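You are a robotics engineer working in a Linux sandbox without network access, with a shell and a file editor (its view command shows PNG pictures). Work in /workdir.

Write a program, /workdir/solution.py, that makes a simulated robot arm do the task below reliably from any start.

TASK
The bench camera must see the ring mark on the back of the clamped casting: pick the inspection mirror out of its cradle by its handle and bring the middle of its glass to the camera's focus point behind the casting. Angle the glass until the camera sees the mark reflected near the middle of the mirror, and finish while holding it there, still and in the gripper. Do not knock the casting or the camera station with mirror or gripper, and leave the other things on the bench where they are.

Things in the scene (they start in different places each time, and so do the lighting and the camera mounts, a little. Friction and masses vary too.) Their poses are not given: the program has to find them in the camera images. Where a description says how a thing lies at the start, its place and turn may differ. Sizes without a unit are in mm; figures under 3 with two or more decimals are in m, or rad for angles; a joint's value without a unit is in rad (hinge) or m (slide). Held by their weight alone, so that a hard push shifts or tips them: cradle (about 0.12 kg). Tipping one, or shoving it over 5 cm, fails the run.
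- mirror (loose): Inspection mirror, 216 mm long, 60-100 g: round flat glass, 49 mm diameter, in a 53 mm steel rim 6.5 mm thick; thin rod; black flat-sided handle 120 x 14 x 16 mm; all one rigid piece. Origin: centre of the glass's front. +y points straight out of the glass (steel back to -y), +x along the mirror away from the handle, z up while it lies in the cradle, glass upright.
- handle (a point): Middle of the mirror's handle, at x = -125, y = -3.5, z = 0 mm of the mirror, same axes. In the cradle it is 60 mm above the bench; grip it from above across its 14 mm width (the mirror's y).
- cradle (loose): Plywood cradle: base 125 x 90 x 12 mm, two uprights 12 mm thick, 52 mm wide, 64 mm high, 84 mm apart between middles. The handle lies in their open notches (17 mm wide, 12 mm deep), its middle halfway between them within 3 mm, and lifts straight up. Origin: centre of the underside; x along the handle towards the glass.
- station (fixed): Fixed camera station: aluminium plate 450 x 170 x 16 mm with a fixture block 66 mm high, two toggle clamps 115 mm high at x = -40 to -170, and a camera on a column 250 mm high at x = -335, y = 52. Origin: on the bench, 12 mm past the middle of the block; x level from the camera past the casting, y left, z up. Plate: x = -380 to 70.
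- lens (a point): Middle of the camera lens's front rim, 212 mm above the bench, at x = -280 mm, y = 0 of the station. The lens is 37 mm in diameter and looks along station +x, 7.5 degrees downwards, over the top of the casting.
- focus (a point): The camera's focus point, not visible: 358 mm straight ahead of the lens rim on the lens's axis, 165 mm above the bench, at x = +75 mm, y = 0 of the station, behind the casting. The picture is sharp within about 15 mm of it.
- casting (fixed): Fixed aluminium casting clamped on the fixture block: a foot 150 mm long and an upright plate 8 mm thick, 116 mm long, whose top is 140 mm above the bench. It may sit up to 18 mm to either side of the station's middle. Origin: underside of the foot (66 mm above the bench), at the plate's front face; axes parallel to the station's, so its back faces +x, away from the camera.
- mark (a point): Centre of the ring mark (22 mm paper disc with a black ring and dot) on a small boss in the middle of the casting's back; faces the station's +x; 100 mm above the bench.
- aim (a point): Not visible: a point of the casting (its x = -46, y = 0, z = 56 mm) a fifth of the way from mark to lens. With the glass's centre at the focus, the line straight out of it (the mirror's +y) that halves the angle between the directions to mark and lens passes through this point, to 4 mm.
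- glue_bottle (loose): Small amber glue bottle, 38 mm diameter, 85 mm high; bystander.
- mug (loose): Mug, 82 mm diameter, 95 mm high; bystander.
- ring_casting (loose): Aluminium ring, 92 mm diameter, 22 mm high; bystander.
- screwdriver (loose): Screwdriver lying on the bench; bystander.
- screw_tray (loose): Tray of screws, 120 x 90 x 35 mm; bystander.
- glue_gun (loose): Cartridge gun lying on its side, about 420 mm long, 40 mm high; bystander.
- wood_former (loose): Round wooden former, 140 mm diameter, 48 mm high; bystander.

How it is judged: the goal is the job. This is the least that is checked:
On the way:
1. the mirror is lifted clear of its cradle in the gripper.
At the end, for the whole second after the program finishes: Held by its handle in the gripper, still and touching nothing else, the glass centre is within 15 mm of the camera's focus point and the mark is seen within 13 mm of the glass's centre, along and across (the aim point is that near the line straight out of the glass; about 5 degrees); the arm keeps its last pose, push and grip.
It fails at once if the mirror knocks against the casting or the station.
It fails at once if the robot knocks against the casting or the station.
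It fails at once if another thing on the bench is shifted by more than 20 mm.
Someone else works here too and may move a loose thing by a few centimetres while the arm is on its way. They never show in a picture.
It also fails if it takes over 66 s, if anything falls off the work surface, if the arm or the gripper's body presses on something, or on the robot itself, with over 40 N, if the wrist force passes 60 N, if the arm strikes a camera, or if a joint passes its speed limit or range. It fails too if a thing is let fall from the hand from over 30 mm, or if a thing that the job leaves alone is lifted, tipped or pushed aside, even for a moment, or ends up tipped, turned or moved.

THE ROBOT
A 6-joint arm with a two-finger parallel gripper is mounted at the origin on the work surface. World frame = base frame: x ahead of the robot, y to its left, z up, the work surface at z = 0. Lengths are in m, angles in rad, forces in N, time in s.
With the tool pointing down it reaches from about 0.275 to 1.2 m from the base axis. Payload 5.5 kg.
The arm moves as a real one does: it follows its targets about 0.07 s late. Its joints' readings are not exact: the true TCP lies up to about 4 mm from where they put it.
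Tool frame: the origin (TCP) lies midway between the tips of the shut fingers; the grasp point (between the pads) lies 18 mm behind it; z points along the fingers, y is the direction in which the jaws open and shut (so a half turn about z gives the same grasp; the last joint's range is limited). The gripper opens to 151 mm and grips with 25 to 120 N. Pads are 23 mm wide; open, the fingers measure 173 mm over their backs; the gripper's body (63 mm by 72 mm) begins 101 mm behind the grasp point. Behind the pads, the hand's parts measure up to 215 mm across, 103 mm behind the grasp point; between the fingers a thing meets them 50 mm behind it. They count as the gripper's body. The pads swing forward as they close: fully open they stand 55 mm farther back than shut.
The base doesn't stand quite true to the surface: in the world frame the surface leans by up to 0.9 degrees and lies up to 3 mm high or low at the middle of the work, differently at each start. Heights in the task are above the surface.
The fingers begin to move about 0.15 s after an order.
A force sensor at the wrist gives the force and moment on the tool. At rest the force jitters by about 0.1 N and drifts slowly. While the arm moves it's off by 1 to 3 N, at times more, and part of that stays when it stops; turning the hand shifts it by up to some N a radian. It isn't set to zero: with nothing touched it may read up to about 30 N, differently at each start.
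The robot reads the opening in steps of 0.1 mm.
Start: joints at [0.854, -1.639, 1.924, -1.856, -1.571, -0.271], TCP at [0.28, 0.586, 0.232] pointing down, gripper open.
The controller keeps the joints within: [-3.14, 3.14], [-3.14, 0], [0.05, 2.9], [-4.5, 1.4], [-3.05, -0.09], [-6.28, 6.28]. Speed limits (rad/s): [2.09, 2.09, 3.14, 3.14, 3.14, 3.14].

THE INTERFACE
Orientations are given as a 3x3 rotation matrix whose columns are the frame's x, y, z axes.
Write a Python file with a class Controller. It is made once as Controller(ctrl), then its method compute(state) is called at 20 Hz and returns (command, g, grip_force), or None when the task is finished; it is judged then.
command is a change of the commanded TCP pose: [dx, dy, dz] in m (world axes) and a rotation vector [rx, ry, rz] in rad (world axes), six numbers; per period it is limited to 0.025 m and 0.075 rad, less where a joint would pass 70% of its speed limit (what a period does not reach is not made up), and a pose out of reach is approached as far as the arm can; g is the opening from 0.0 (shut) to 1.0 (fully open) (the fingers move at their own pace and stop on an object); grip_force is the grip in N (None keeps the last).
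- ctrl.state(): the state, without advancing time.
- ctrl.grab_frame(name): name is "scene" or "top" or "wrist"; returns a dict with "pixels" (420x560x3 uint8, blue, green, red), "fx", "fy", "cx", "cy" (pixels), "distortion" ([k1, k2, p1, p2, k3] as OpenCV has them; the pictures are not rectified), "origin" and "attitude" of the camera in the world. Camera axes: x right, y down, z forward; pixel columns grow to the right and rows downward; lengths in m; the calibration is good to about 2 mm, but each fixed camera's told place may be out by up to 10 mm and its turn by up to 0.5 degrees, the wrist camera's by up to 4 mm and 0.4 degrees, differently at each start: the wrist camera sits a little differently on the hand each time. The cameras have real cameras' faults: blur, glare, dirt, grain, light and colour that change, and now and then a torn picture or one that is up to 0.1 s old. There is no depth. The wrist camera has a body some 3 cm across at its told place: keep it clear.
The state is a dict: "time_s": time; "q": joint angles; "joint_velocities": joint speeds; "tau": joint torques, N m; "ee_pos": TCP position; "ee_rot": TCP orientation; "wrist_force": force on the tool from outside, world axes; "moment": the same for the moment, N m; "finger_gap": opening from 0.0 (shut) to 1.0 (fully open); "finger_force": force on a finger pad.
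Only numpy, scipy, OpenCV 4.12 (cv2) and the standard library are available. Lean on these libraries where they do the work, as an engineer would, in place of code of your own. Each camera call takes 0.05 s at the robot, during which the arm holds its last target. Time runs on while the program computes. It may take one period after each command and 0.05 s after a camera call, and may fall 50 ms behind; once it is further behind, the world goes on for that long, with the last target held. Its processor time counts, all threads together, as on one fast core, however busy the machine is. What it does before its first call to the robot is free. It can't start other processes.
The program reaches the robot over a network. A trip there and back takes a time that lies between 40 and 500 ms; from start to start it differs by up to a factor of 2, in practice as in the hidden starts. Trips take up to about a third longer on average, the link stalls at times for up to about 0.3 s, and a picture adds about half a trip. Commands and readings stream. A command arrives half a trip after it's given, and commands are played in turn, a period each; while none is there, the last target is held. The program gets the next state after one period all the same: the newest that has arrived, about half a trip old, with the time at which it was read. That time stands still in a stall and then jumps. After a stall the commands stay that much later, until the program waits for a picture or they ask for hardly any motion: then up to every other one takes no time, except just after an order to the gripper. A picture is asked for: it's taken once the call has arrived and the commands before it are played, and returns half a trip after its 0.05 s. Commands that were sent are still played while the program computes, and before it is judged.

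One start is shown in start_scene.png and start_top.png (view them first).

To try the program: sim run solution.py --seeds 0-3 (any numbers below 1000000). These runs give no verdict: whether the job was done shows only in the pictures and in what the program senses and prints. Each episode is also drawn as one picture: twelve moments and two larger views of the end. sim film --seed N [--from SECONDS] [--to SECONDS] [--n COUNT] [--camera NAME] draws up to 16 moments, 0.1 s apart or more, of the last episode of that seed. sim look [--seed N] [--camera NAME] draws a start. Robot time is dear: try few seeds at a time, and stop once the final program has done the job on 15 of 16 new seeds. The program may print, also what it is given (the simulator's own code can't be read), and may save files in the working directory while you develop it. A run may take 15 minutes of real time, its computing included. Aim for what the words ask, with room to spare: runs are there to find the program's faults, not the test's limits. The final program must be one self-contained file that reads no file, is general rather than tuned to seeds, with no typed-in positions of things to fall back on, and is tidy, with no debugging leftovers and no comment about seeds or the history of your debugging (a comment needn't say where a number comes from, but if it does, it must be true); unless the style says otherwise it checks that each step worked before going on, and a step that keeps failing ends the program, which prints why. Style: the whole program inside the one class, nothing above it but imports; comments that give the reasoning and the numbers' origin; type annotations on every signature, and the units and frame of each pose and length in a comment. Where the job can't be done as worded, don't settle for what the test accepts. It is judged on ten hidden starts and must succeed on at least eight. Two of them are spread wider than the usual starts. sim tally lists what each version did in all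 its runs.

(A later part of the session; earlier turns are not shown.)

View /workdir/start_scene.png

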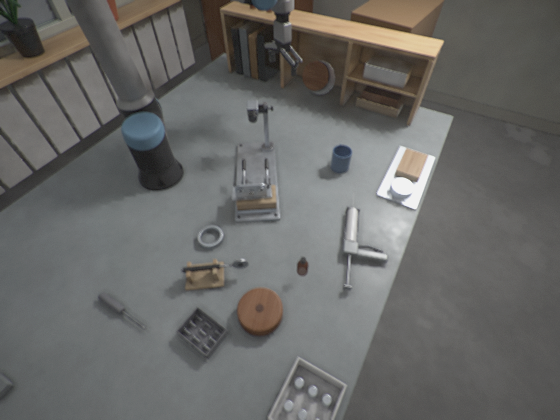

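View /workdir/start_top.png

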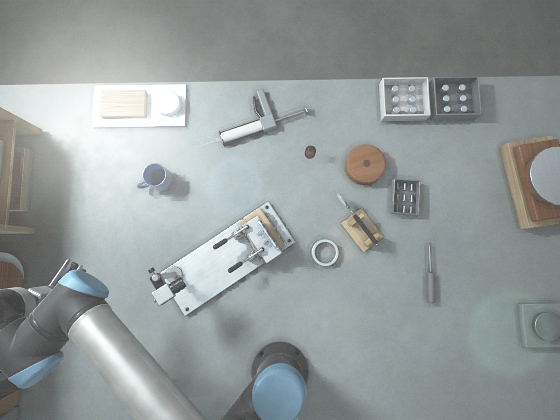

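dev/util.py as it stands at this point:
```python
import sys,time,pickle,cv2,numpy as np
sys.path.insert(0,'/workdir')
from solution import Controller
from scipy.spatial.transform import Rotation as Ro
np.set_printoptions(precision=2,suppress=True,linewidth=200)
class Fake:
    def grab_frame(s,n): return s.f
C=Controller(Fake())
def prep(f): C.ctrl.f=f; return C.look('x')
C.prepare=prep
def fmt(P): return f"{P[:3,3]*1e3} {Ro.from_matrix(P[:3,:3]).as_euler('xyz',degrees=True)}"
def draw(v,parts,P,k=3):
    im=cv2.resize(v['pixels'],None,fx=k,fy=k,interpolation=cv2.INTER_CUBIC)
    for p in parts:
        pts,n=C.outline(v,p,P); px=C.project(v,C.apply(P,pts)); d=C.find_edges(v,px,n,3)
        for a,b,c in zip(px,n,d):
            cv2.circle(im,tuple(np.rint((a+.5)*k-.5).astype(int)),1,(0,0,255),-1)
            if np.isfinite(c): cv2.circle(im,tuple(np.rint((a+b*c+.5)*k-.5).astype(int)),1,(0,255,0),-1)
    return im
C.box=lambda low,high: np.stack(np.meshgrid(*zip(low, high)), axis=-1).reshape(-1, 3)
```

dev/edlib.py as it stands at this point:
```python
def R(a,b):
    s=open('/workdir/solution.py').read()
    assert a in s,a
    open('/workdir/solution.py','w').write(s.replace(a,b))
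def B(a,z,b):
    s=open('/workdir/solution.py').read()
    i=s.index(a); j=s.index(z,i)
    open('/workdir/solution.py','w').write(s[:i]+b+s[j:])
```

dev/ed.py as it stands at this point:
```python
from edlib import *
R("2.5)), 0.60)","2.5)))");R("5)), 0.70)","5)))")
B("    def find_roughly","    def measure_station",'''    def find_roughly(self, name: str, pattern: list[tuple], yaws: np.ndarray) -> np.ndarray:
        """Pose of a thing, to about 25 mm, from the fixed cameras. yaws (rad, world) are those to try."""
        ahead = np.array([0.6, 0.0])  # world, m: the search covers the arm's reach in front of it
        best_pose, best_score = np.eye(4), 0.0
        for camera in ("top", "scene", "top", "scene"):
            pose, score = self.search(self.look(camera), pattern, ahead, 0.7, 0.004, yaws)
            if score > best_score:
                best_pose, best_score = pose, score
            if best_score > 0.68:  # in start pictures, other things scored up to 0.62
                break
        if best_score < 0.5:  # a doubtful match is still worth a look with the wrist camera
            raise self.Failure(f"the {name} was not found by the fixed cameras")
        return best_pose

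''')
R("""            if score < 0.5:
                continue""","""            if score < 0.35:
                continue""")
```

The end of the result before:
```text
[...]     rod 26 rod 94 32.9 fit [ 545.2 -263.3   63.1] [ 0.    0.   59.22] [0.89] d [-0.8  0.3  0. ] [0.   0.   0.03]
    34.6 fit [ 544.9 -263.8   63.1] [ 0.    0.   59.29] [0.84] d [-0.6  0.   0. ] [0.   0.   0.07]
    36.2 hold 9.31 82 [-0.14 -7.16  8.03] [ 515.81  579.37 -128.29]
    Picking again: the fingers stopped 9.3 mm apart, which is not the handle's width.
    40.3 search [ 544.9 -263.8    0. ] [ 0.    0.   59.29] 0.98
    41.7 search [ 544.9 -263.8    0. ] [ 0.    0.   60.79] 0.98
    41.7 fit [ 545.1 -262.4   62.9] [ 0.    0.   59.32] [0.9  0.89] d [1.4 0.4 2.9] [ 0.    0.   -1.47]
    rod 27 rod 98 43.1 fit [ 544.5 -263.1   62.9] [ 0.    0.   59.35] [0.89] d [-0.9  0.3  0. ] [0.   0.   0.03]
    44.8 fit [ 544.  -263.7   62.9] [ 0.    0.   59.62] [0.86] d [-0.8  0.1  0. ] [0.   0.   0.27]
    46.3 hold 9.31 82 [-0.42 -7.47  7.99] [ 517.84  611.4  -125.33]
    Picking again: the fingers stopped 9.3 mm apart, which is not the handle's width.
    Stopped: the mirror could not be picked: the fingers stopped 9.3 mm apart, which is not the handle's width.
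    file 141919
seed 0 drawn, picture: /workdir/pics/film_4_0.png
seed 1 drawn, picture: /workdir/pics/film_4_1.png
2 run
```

```bash
cd /workdir; cat > dev/t2.py <<'E'
from util import *
rows=[]
for n in (474102,141919):
    D=pickle.load(open(f'dev/r_{n}.pkl','rb'))
    if n==474102:
      for st in D['log']:
        if 14.3<st['time_s']<16.8: print(round(st['time_s'],2),round(st['finger_gap']*151,1),round(st['finger_force'],1),st['wrist_force'])
    row=[]
    for ids,parts,st,sp,P in D['fits'][1:4]:
        for i in ids:
            v=prep(D['F'][i]); c=(C.project(v,P[:3,3])*4).astype(int); im=draw(v,parts,P,4)
            row.append(cv2.getRectSubPix(im,(480,900),(float(c[0]),float(c[1]-80))))
    rows.append(np.hstack(row))
    V=[prep(D['F'][i]) for f in D['fits'][1:4] for i in f[0]]
    for k in ([0],[1],[0,1],[0,2],[1,2],[2],[2,3],[0,1,2,3]): print(k,fmt(C.fit([V[i] for i in k],parts,P,(.01,.01,.02,0,0,.05))[0]))
cv2.imwrite('dev/m.png',np.vstack(rows))
E
python3 dev/t2.py
```

View /workdir/dev/m.png

```text
14.7 50.0 0.0 [  6.25   8.48 -15.18]
14.75 50.0 0.0 [  6.1    8.5  -15.32]
14.79 50.0 0.0 [  6.15   8.53 -15.41]
14.85 50.0 0.0 [  6.18   8.44 -15.33]
14.89 50.0 0.0 [  6.13   8.6  -15.17]
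14.94 50.0 0.0 [  6.14   8.42 -15.38]
15.0 50.0 0.0 [  6.15   8.56 -15.41]
15.05 46.3 0.0 [  6.28   8.51 -15.38]
15.1 38.4 0.0 [  6.33   8.73 -15.39]
15.14 31.6 0.0 [  6.15   8.65 -15.57]
15.19 23.6 0.0 [  6.25   8.73 -15.47]
15.25 14.3 0.9 [  4.41  12.35 -14.07]
15.3 9.3 81.6 [ 6.07  8.92 -2.9 ]
15.35 9.3 81.9 [ 4.4  10.74 -2.33]
15.39 9.3 81.9 [ 4.33 10.88 -2.51]
15.46 9.3 81.9 [ 4.5  10.97 -2.37]
15.5 9.3 81.9 [ 4.5  10.78 -2.61]
15.53 9.3 81.9 [ 4.38 10.88 -2.57]
15.6 9.3 81.9 [ 4.33 10.65 -2.41]
15.66 9.3 81.9 [ 4.45 10.87 -2.73]
15.69 9.3 81.9 [ 4.27 10.82 -2.62]
15.76 9.3 81.9 [ 4.54 10.89 -2.44]
15.81 9.3 81.9 [ 4.37 10.69 -2.52]
15.84 9.3 81.9 [ 4.4  10.97 -2.66]
15.91 9.3 81.9 [ 4.34 11.04 -2.59]
15.95 9.3 81.9 [ 4.45 10.94 -2.55]
16.01 9.3 81.9 [ 4.41 10.93 -2.52]
16.05 9.3 81.9 [ 4.27 10.88 -2.6 ]
16.1 9.3 81.9 [ 4.61 10.91 -2.41]
16.13 9.3 81.9 [ 4.33 10.81 -2.5 ]
16.19 15.8 0.0 [  6.48   8.7  -15.88]
16.24 23.6 0.0 [  6.23   8.47 -15.49]
16.31 34.4 0.0 [  6.22   8.34 -15.29]
16.34 39.7 0.0 [  6.32   8.45 -15.42]
16.4 48.7 0.0 [  6.12   8.47 -15.33]
16.4 48.7 0.0 [  6.12   8.47 -15.33]
16.51 50.0 0.0 [  6.21   8.56 -15.45]
16.55 50.0 0.0 [  6.16   8.7  -15.34]
16.6 50.0 0.0 [  6.26   8.46 -15.28]
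16.65 50.0 0.0 [  6.23   8.53 -15.33]
16.7 50.0 0.0 [  6.28   8.5  -15.41]
16.76 50.0 0.0 [  6.2    8.65 -15.37]
16.79 50.0 0.0 [  6.2    8.4  -15.62]
[0] [ 420.9  -280.89   60.82] [ 0.    0.   34.43]
[1] [ 421.93 -282.46   57.38] [ 0.    0.   34.19]
[0, 1] [ 421.47 -281.11   63.39] [ 0.    0.   34.28]
[0, 2] [ 421.02 -281.69   64.45] [ 0.    0.   34.37]
[1, 2] [ 421.61 -281.64   60.54] [ 0.   0.  34.2]
[2] [ 419.7  -283.27   54.78] [ 0.    0.   34.32]
[2, 3] [ 419.87 -283.22   55.89] [ 0.    0.   34.13]
[0, 1, 2, 3] [ 420.93 -281.76   63.9 ] [ 0.    0.   34.24]
[0] [ 546.58 -263.49   59.74] [ 0.    0.   58.94]
[1] [ 547.9  -263.56   60.89] [ 0.    0.   59.04]
[0, 1] [ 547.5  -263.01   63.14] [ 0.    0.   58.97]
[0, 2] [ 546.9  -263.61   61.54] [ 0.    0.   58.92]
[1, 2] [ 546.93 -263.32   64.66] [ 0.    0.   58.97]
[2] [ 546.26 -265.47   54.95] [ 0.    0.   58.96]
[2, 3] [ 546.27 -265.41   55.94] [ 0.  0. 59.]
[0, 1, 2, 3] [ 546.92 -263.61   63.17] [ 0.    0.   58.97]
```

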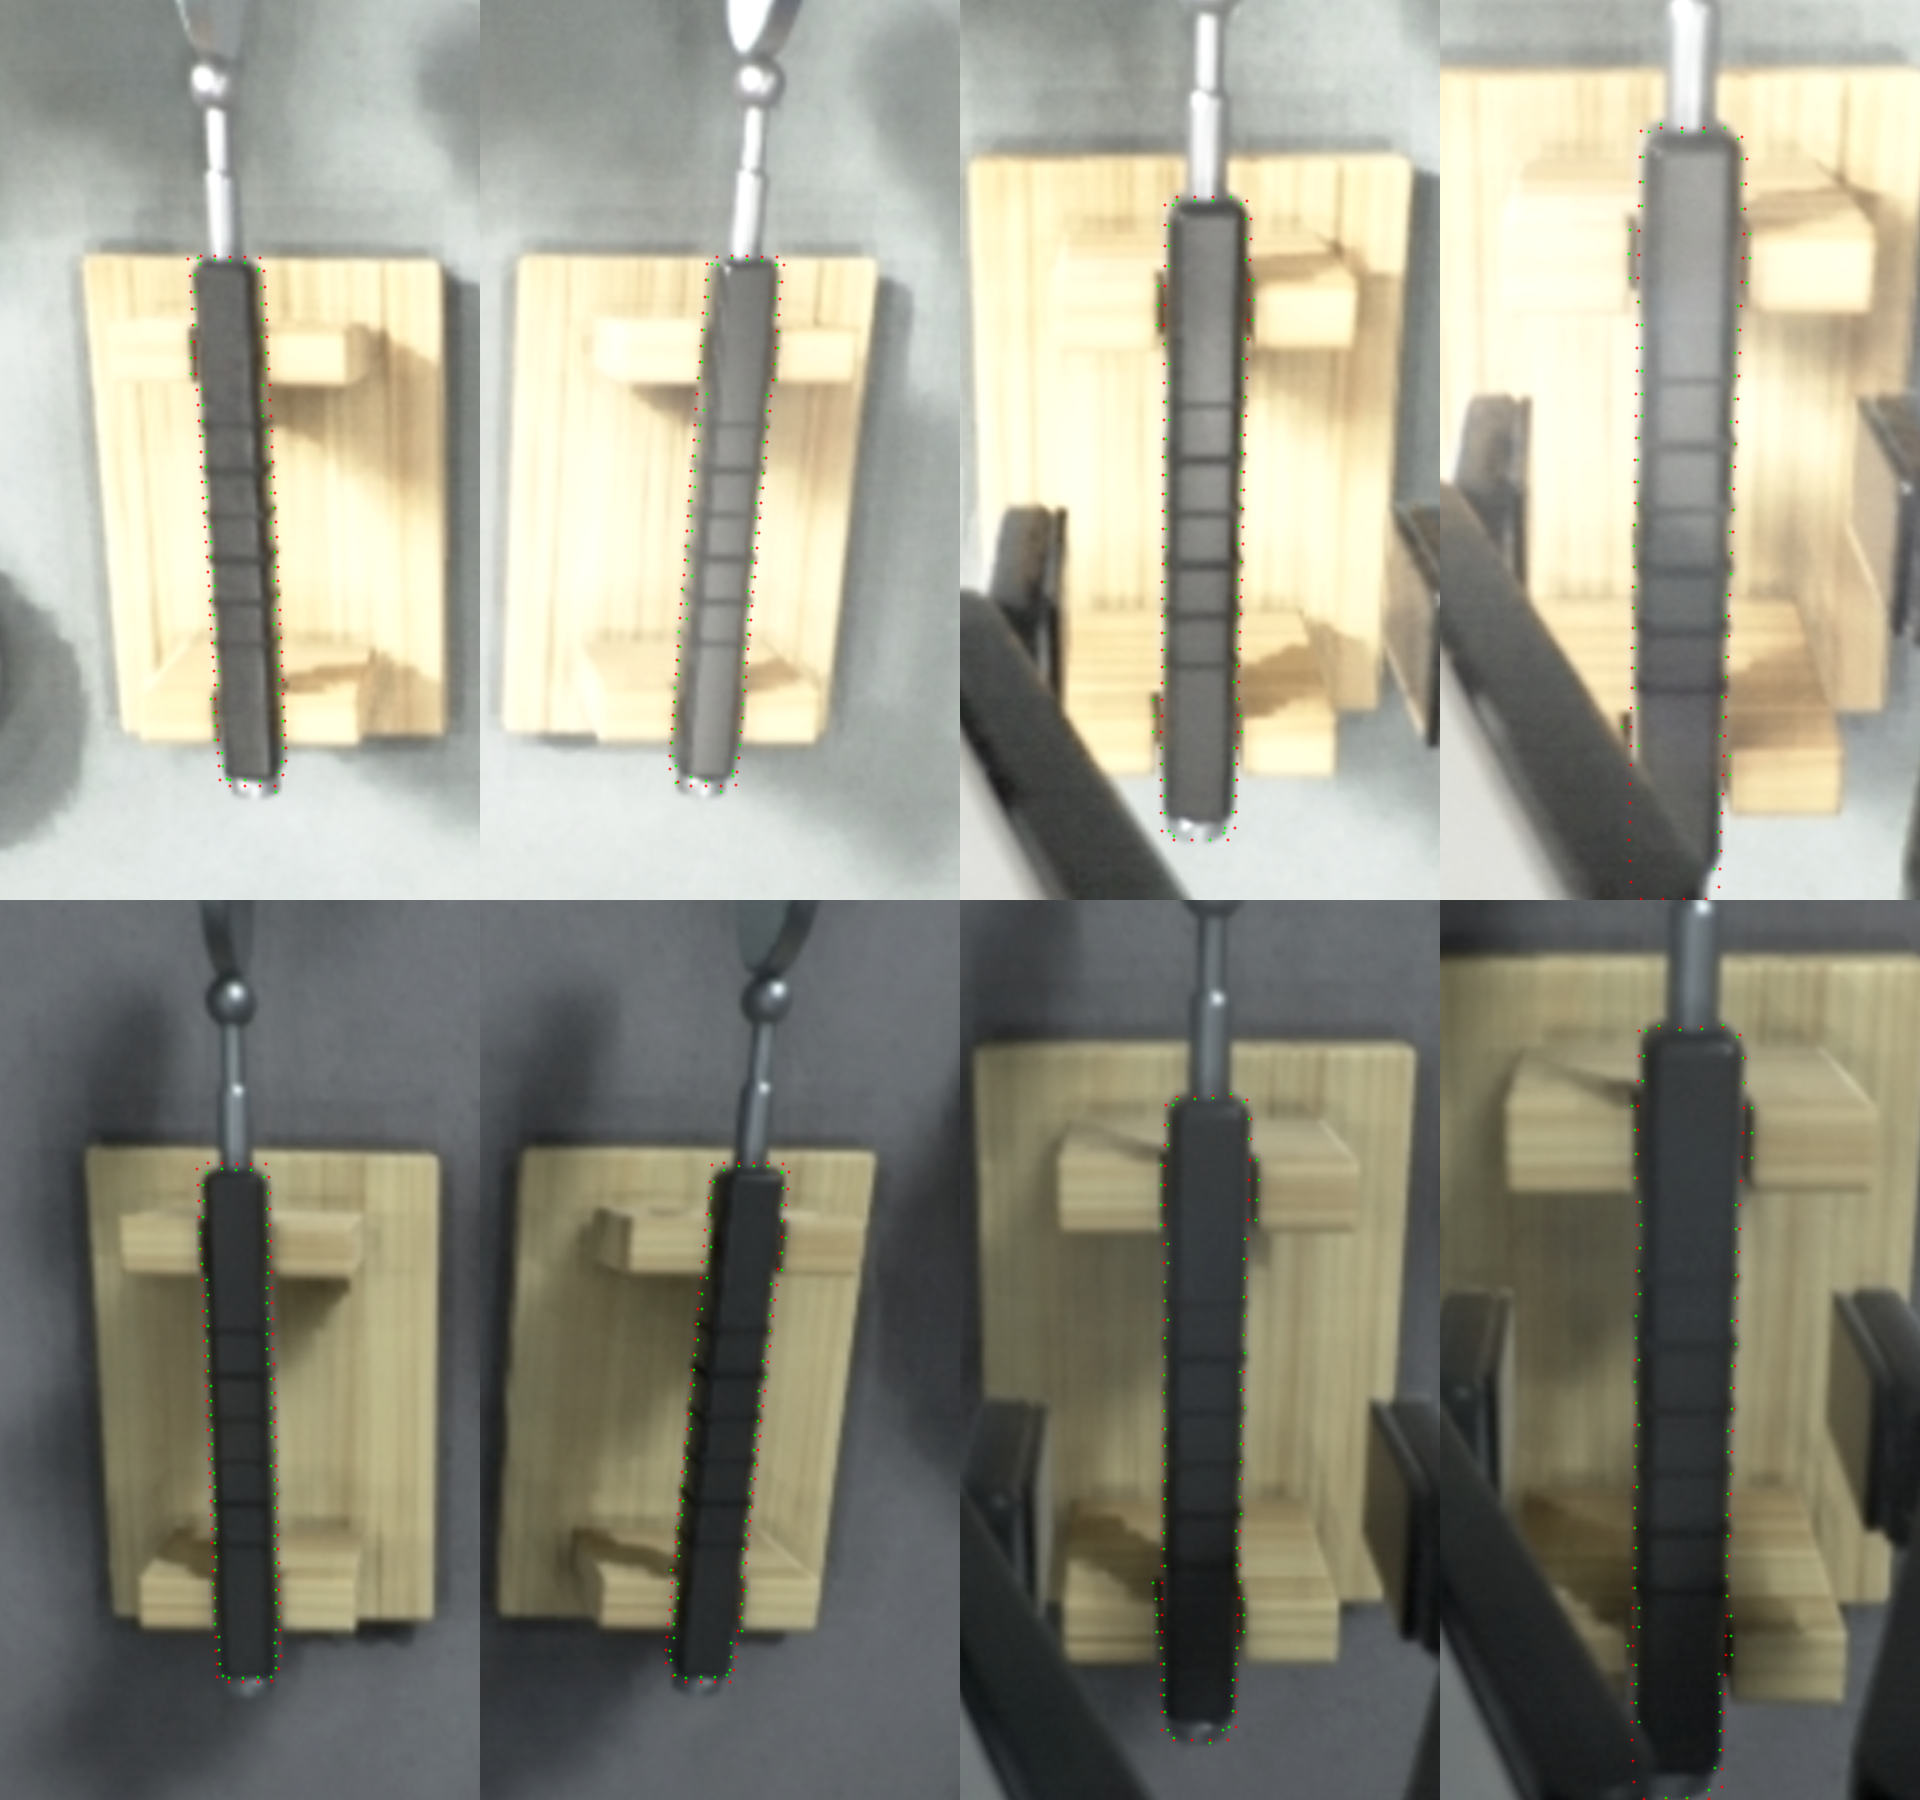

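```bash
cd /workdir; cat > dev/t3.py <<'E'
from util import *
from scipy.optimize import least_squares
sph=np.vstack([C.disc((0,0,0),(np.cos(a),np.sin(a),0),1) for a in np.linspace(0,np.pi,6,endpoint=False)])
def mdl(L,r): 
    h=np.array([L/2,.007,.008])-r; return (C.box(-h,h)[:,None]+r*sph).reshape(-1,3)
for n in (474102,141919):
    D=pickle.load(open(f'dev/r_{n}.pkl','rb')); P=D['fits'][1][-1]; S=D['fits'][0][-1]
    q=C.apply(np.linalg.inv(S),P[:3,3]); q[2]=.06; print('from station plane',C.apply(S,q)*1e3)
    V=[prep(D['F'][i]) for f in D['fits'][1:4] for i in f[0]]
    for L,r in((.12,.003),(.12,.004),(.118,.003)):
        print(L,r,[round(C.fit([V[i] for i in k],[mdl(L,r)],P,(.01,.01,.03,0,0,.05))[0][2,3]*1e3,1).item() for k in ([0],[1],[2],[0,1],[0,2],[1,2],[2,3],[0,1,2,3])], fmt(C.fit(V,[mdl(L,r)],P,(.01,.01,.03,0,.05,.05))[0]))
Ps=[f[-1] for f in D['fits'][1:4] for i in f[0]]
pts=dict(FL={0:(87,1148),1:(523,1149),2:(975,1042)},FR={0:(440,1153),1:(878,1153),2:(1415,1044)},RL={0:(114,1617),1:(502,1616)},RR={0:(434,1619),1:(821,1619),2:(1383,1600)},ball={0:(231,1000),1:(767,1000)},uRR={0:(359,1630),1:(813,1630),2:(1338,1661),3:(1845,1699)},uRL={0:(140,1628),1:(594,1628),2:(1067,1657)},
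 uFL={0:(121,1213),2:(1059,1180),3:(1507,1135)})
for k,ob in pts.items():
    def res(X): 
        o=[]
        for i,p in ob.items():
            c=(C.project(V[i],Ps[i][:3,3])*4).astype(int); u=(np.array(p)-(480*i,900)-(239.5,449.5)+c-(0,80)+.5)/4-.5
            o.append(C.project(V[i],X)-u)
        return np.concatenate(o)
    r=least_squares(res,P[:3,3]); print(k,C.apply(np.linalg.inv(P),r.x)*1e3,r.x[2]*1e3,r.fun)
E
python3 dev/t3.py
```

```text
from station plane [ 421.49 -280.98   55.33]
0.12 0.003 [63.2, 61.8, 59.7, 63.7, 64.9, 61.5, 59.4, 64.1] [ 421.35 -281.54   64.04] [-0.   -1.74 34.29]
0.12 0.004 [63.9, 61.8, 61.4, 63.8, 64.7, 62.0, 62.5, 64.2] [ 421.47 -281.46   64.29] [ 0.   -0.82 34.25]
0.118 0.003 [69.3, 68.0, 63.8, 63.9, 65.0, 62.7, 63.8, 64.3] [ 421.64 -281.32   64.47] [ 0.   -0.21 34.2 ]
from station plane [ 547.44 -262.94   56.53]
0.12 0.003 [61.9, 62.6, 59.3, 63.4, 61.8, 63.4, 59.4, 63.0] [ 546.99 -263.58   62.99] [-0.   -1.65 59.09]
0.12 0.004 [63.2, 63.3, 62.1, 63.5, 62.6, 63.8, 61.7, 63.1] [ 547.16 -263.31   63.15] [-0.   -0.39 59.02]
0.118 0.003 [68.2, 69.0, 63.8, 63.7, 63.3, 64.3, 63.2, 63.5] [ 547.3  -263.02   63.47] [ 0.    0.19 59.  ]
FL [ 62.38  44.9  -54.09] 9.072600965745094 [ 0.16 -0.56 -0.39 -0.52  0.2   0.86]
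FR [ 62.5  -45.06 -52.55] 10.61347310218663 [-0.2   0.09 -0.54 -0.52  0.59  0.34]
RL [-61.8   44.09 -46.81] 16.349587206865895 [ 0.   -0.13  0.    0.13]
RR [-61.63 -45.06 -49.61] 13.55439753093893 [-0.13 -0.18 -0.57 -0.2   0.57  0.3 ]
ball [93.22 -0.44 -2.08] 61.08690678315366 [-0.    0.16 -0.   -0.16]
uRR [-48.99 -27.07   0.1 ] 63.26667615287289 [-0.34  0.11 -0.14  0.11  0.14 -0.08  0.19 -0.08]
uRL [-49.63  26.21  -1.71] 61.45224126562487 [ 0.76 -0.27  0.1  -0.26 -0.67  0.43]
uFL [47.64 24.85 12.29] 75.4516448172283 [-2.22  2.28  0.57 -0.23  0.88 -1.23]
```

```bash
cd /workdir; cat > dev/ed.py <<'E'
from edlib import *
B("    @staticmethod\n    def model_handle","    def pattern_station",'''    def model_handle(self, start: float) -> np.ndarray:
        """The handle from x = start to its front end: handle frame, m.

        Its edges are rounded; a radius of 3.5 mm fits the wrist pictures.
        """
        radius = 0.0035
        return np.vstack([self.ball((x, y, z), radius) for x in (start + radius, 0.060 - radius)
                          for y in (radius - 0.007, 0.007 - radius) for z in (radius - 0.008, 0.008 - radius)])

''')
B("            parts.append(np.vstack([self.disc(end","        parts.append(np.vstack([self.disc(self.LENS",'''            parts.append(np.vstack([self.ball(end, 0.007) for end in ((-0.160, y, 0.106), (-0.122, y, 0.097))]))
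''')
R("    @staticmethod\n    def apply",'''    def ball(self, centre: tuple, radius: float) -> np.ndarray:
        """Points on a sphere; centre (any frame) and radius in m."""
        return np.vstack([self.disc(centre, (np.cos(angle), np.sin(angle), 0), radius)
                          for angle in np.linspace(0, np.pi, 6, endpoint=False)])

    @staticmethod
    def apply''')
B('        """Whether the fingers press','    # -------','''        """Whether the fingers press on something as wide as the handle."""
        gap = self.state["finger_gap"] * self.FULL_GAP
        # The fingers give under load: at 80 N the gap was seen to read 4.7 mm short.
        return abs(gap + 0.0047 - self.HANDLE_WIDTH) < 0.004 and self.state["finger_force"] > self.GRIP_FORCE / 2

''')
R("""        self.opening = gap / self.FULL_GAP
        last,""","""        # Ramped over 0.8 s, so that the pad that touches first nudges the handle and does not strike it.
        for opening in np.linspace(self.opening, gap / self.FULL_GAP, 16):
            self.opening = float(opening)
            yield np.zeros(6)
        last,""")
B('        last, moved_at = self.state["finger_gap"], np.inf','    def holding','''        # The slowest round trip (0.5 s), a stall (0.3 s) and the fingers' delay (0.15 s) fit into 1.2 s.
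        for _ in range(24):
            yield np.zeros(6)

''')
R("and waits, 4 s at most, until the fingers have moved and stopped.","and waits until the result shows in the state.")
R("        if self.rod_contrast(views, reverse) > self.rod_contrast(views, handle):","""        # The margin keeps a shadow behind the handle from being taken for the rod.
        if self.rod_contrast(views, reverse) > 2 * self.rod_contrast(views, handle) + 10:""")
R("return sum(np.ptp(","return min(np.ptp(")
R('"""How much (grey levels) a thin line stands out where this handle pose puts the mirror\'s rod."""','"""How much (grey levels) a thin line stands out, in every view, where this handle pose puts the rod."""')
E
python3 dev/ed.py; cat solution.py dev/wrap.py > dev/dbg.py; sim run dev/dbg.py --seeds 0-1
```

```text
seed 0: ran (25.97 s, 0.45 s of it while the program computed)
  peaks (forces smoothed over 0.04 s; joint_speed as a share of its limit): {'wrist_N': 17.69, 'joint_speed': 0.39}
  printed:
    0.0 search [484. -44.   0.] [  0.    0.  -72.5] 0.77
    0.0 search [ 424. -276.    0.] [ 0.  0. 35.] 0.97
    4.9 search [484. -52.   0.] [  0.   0. -71.] 0.67
    6.7 fit [482.3 -46.9  -0.5] [  0.36   0.95 -71.12] [0.94 1.   0.88 1.   1.   0.66 1.   1.   1.   0.97 0.92 0.  ] d [-5.3  0.  -0.5] [ 0.36  0.95 -0.12]
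    6.7 mark [14.5   0.86]
    9.8 search [ 420. -284.    0.] [ 0.  0. 35.] 0.93
    11.2 search [ 422. -284.    0.] [ 0.  0. 35.] 0.83
    11.2 fit [ 421.3 -281.3   63.7] [ 0.    0.   34.31] [0.93 0.97] d [0.9 2.6 3.7] [ 0.    0.   -0.69]
    rod 1 rod 83 12.5 fit [ 421.2 -281.7   63.7] [ 0.   0.  34.3] [0.84] d [-0.2 -0.3  0. ] [ 0.    0.   -0.01]
    14.3 fit [ 420.7 -282.2   63.7] [ 0.    0.   33.95] [0.76] d [-0.7 -0.1  0. ] [ 0.    0.   -0.34]
    16.6 hold 9.31 81 [ 3.66 11.83 -1.15] [1408.32  776.05 -122.77]
    17.8 fit [ 423.6 -283.1  103.7] [ 0.    0.   34.34] [0.86] d [ 1.9 -2.4  0. ] [0.   0.   0.38]
    17.8 hold 9.16 82 [  6.23   8.8  -16.12] [ 153.34 -261.25  -83.53]
    17.8 inhand [ -6.8   2.5 -18. ] [180.   0.   0.]
    21.3 hold 9.16 82 [  7.12   7.71 -16.08] [1336.19   59.64   34.99]
    22.8 fit [ 383.4 -152.1  163.8] [-18.47  -0.24  12.78] [0.86] d [-2.  -0.1  0. ] [0.   0.   0.07]
    22.8 hold 9.16 82 [  7.13   7.97 -16.79] [1358.95   67.91   36.07]
    Done: the mirror is held at the focus, angled to show the mark.
    file 474102
seed 1: ran (26.31 s, 0.38 s of it while the program computed)
  peaks (forces smoothed over 0.04 s; joint_speed as a share of its limit): {'wrist_N': 15.3, 'joint_speed': 0.38}
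  printed:
    0.0 search [576.  48.   0.] [  0.   0. -65.] 0.8
    0.0 search [ 540. -240.    0.] [ 0.  0. 60.] 0.98
    4.6 search [582.  30.   0.] [  0.    0.  -65.5] 0.67
    6.6 fit [581.4  29.7  -2.4] [ -0.56   0.57 -65.6 ] [1.   1.   1.   1.   1.   0.67 0.81 1.   0.88 0.94 0.94 0.  ] d [-0.  -0.7 -2.4] [-0.56  0.57 -0.1 ]
    6.6 mark [-3.   0.8]
    10.0 search [ 546. -264.    0.] [ 0.  0. 60.] 0.98
    11.4 search [ 546. -264.    0.] [ 0.  0. 60.] 0.98
    11.4 fit [ 547.2 -263.4   63.4] [ 0.    0.   58.96] [1.   0.94] d [ 1.1 -0.8  3.4] [ 0.    0.   -1.04]
    rod 3 rod 41 12.8 fit [ 547.2 -263.1   63.4] [ 0.    0.   58.96] [0.84] d [0.3 0.2 0. ] [0. 0. 0.]
    14.5 fit [ 547.2 -263.    63.4] [ 0.    0.   59.08] [0.79] d [0.1 0.  0. ] [0.   0.   0.12]
    16.9 hold 9.31 81 [-1.01 -6.79  8.27] [ 706.6   903.84 -151.87]
    18.1 fit [ 545.3 -263.   103.4] [ 0.    0.   59.06] [0.86] d [-0.9  1.7  0. ] [ 0.    0.   -0.02]
    18.1 hold 9.16 82 [ 1.44 -8.55 -4.71] [-135.42   29.85 -120.18]
    18.1 inhand [ -8.9  -1.7 -18. ] [180.   0.   0.]
    21.8 hold 9.16 82 [-0.13 -8.64 -3.93] [ 981.19  535.27 -163.92]
    23.4 fit [503.6 -96.2 164.1] [-18.98   0.47  25.47] [0.79] d [ 0.4  0.2 -0. ] [-0.    0.   -0.23]
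    23.4 hold 9.16 82 [-0.19 -8.7  -4.43] [1012.69  541.88 -159.83]
    Done: the mirror is held at the focus, angled to show the mark.
    file 141919
seed 0 drawn, picture: /workdir/pics/film_6_0.png
seed 1 drawn, picture: /workdir/pics/film_6_1.png
2 run
```

View /workdir/pics/film_6_0.png

```bash
cd /workdir; cat > dev/chk.py <<'E'
from util import *
rows=[]
for n in sys.argv[1:]:
    D=pickle.load(open(f'dev/r_{n}.pkl','rb')); S,slide,H=D['present']; F=D['F']
    Mi=np.linalg.inv(S)@F[-1]['target']@H@C.pose(C.GLASS)
    row=[]
    for name,last in(('top',F[-3]),('scene',F[-2])):
        v=prep(last); v0=prep(F[0]) if name=='top' else v
        P,sc=C.search(v0,C.pattern_station(),S[:3,3],.04,.002,C.yaw(S)+np.radians([-.5,0,.5]))
        P,seen=C.fit([v0],C.station_parts,P,(.002,.002,.002,0.002,0.002,.005))
        k=7; im=cv2.resize(v['pixels'],None,fx=k,fy=k,interpolation=cv2.INTER_CUBIC)
        pts=np.vstack([C.apply(P@Mi,C.disc((0,-.003,0),(0,1,0),.0265))]+[C.apply(P,C.outline(v,p,P)[0][::2]) for p in C.station_parts])
        for a in C.project(v,pts): cv2.circle(im,tuple(np.rint((a+.5)*k-.5).astype(int)),1,(0,0,255),-1)
        c=C.project(v,C.apply(P,np.array([-.02,0,.11])))*k
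        row.append(cv2.getRectSubPix(im,(620,560),tuple(map(float,c))))
    for ids,parts,st,sp,P in D['fits'][-2:]:
        row.append(draw(prep(F[ids[0]]),parts,P,2)[:560,450:800])
    rows.append(np.hstack(row))
cv2.imwrite('dev/m.png',np.vstack(rows))
E
python3 dev/chk.py 474102 141919
```

View /workdir/dev/m.png

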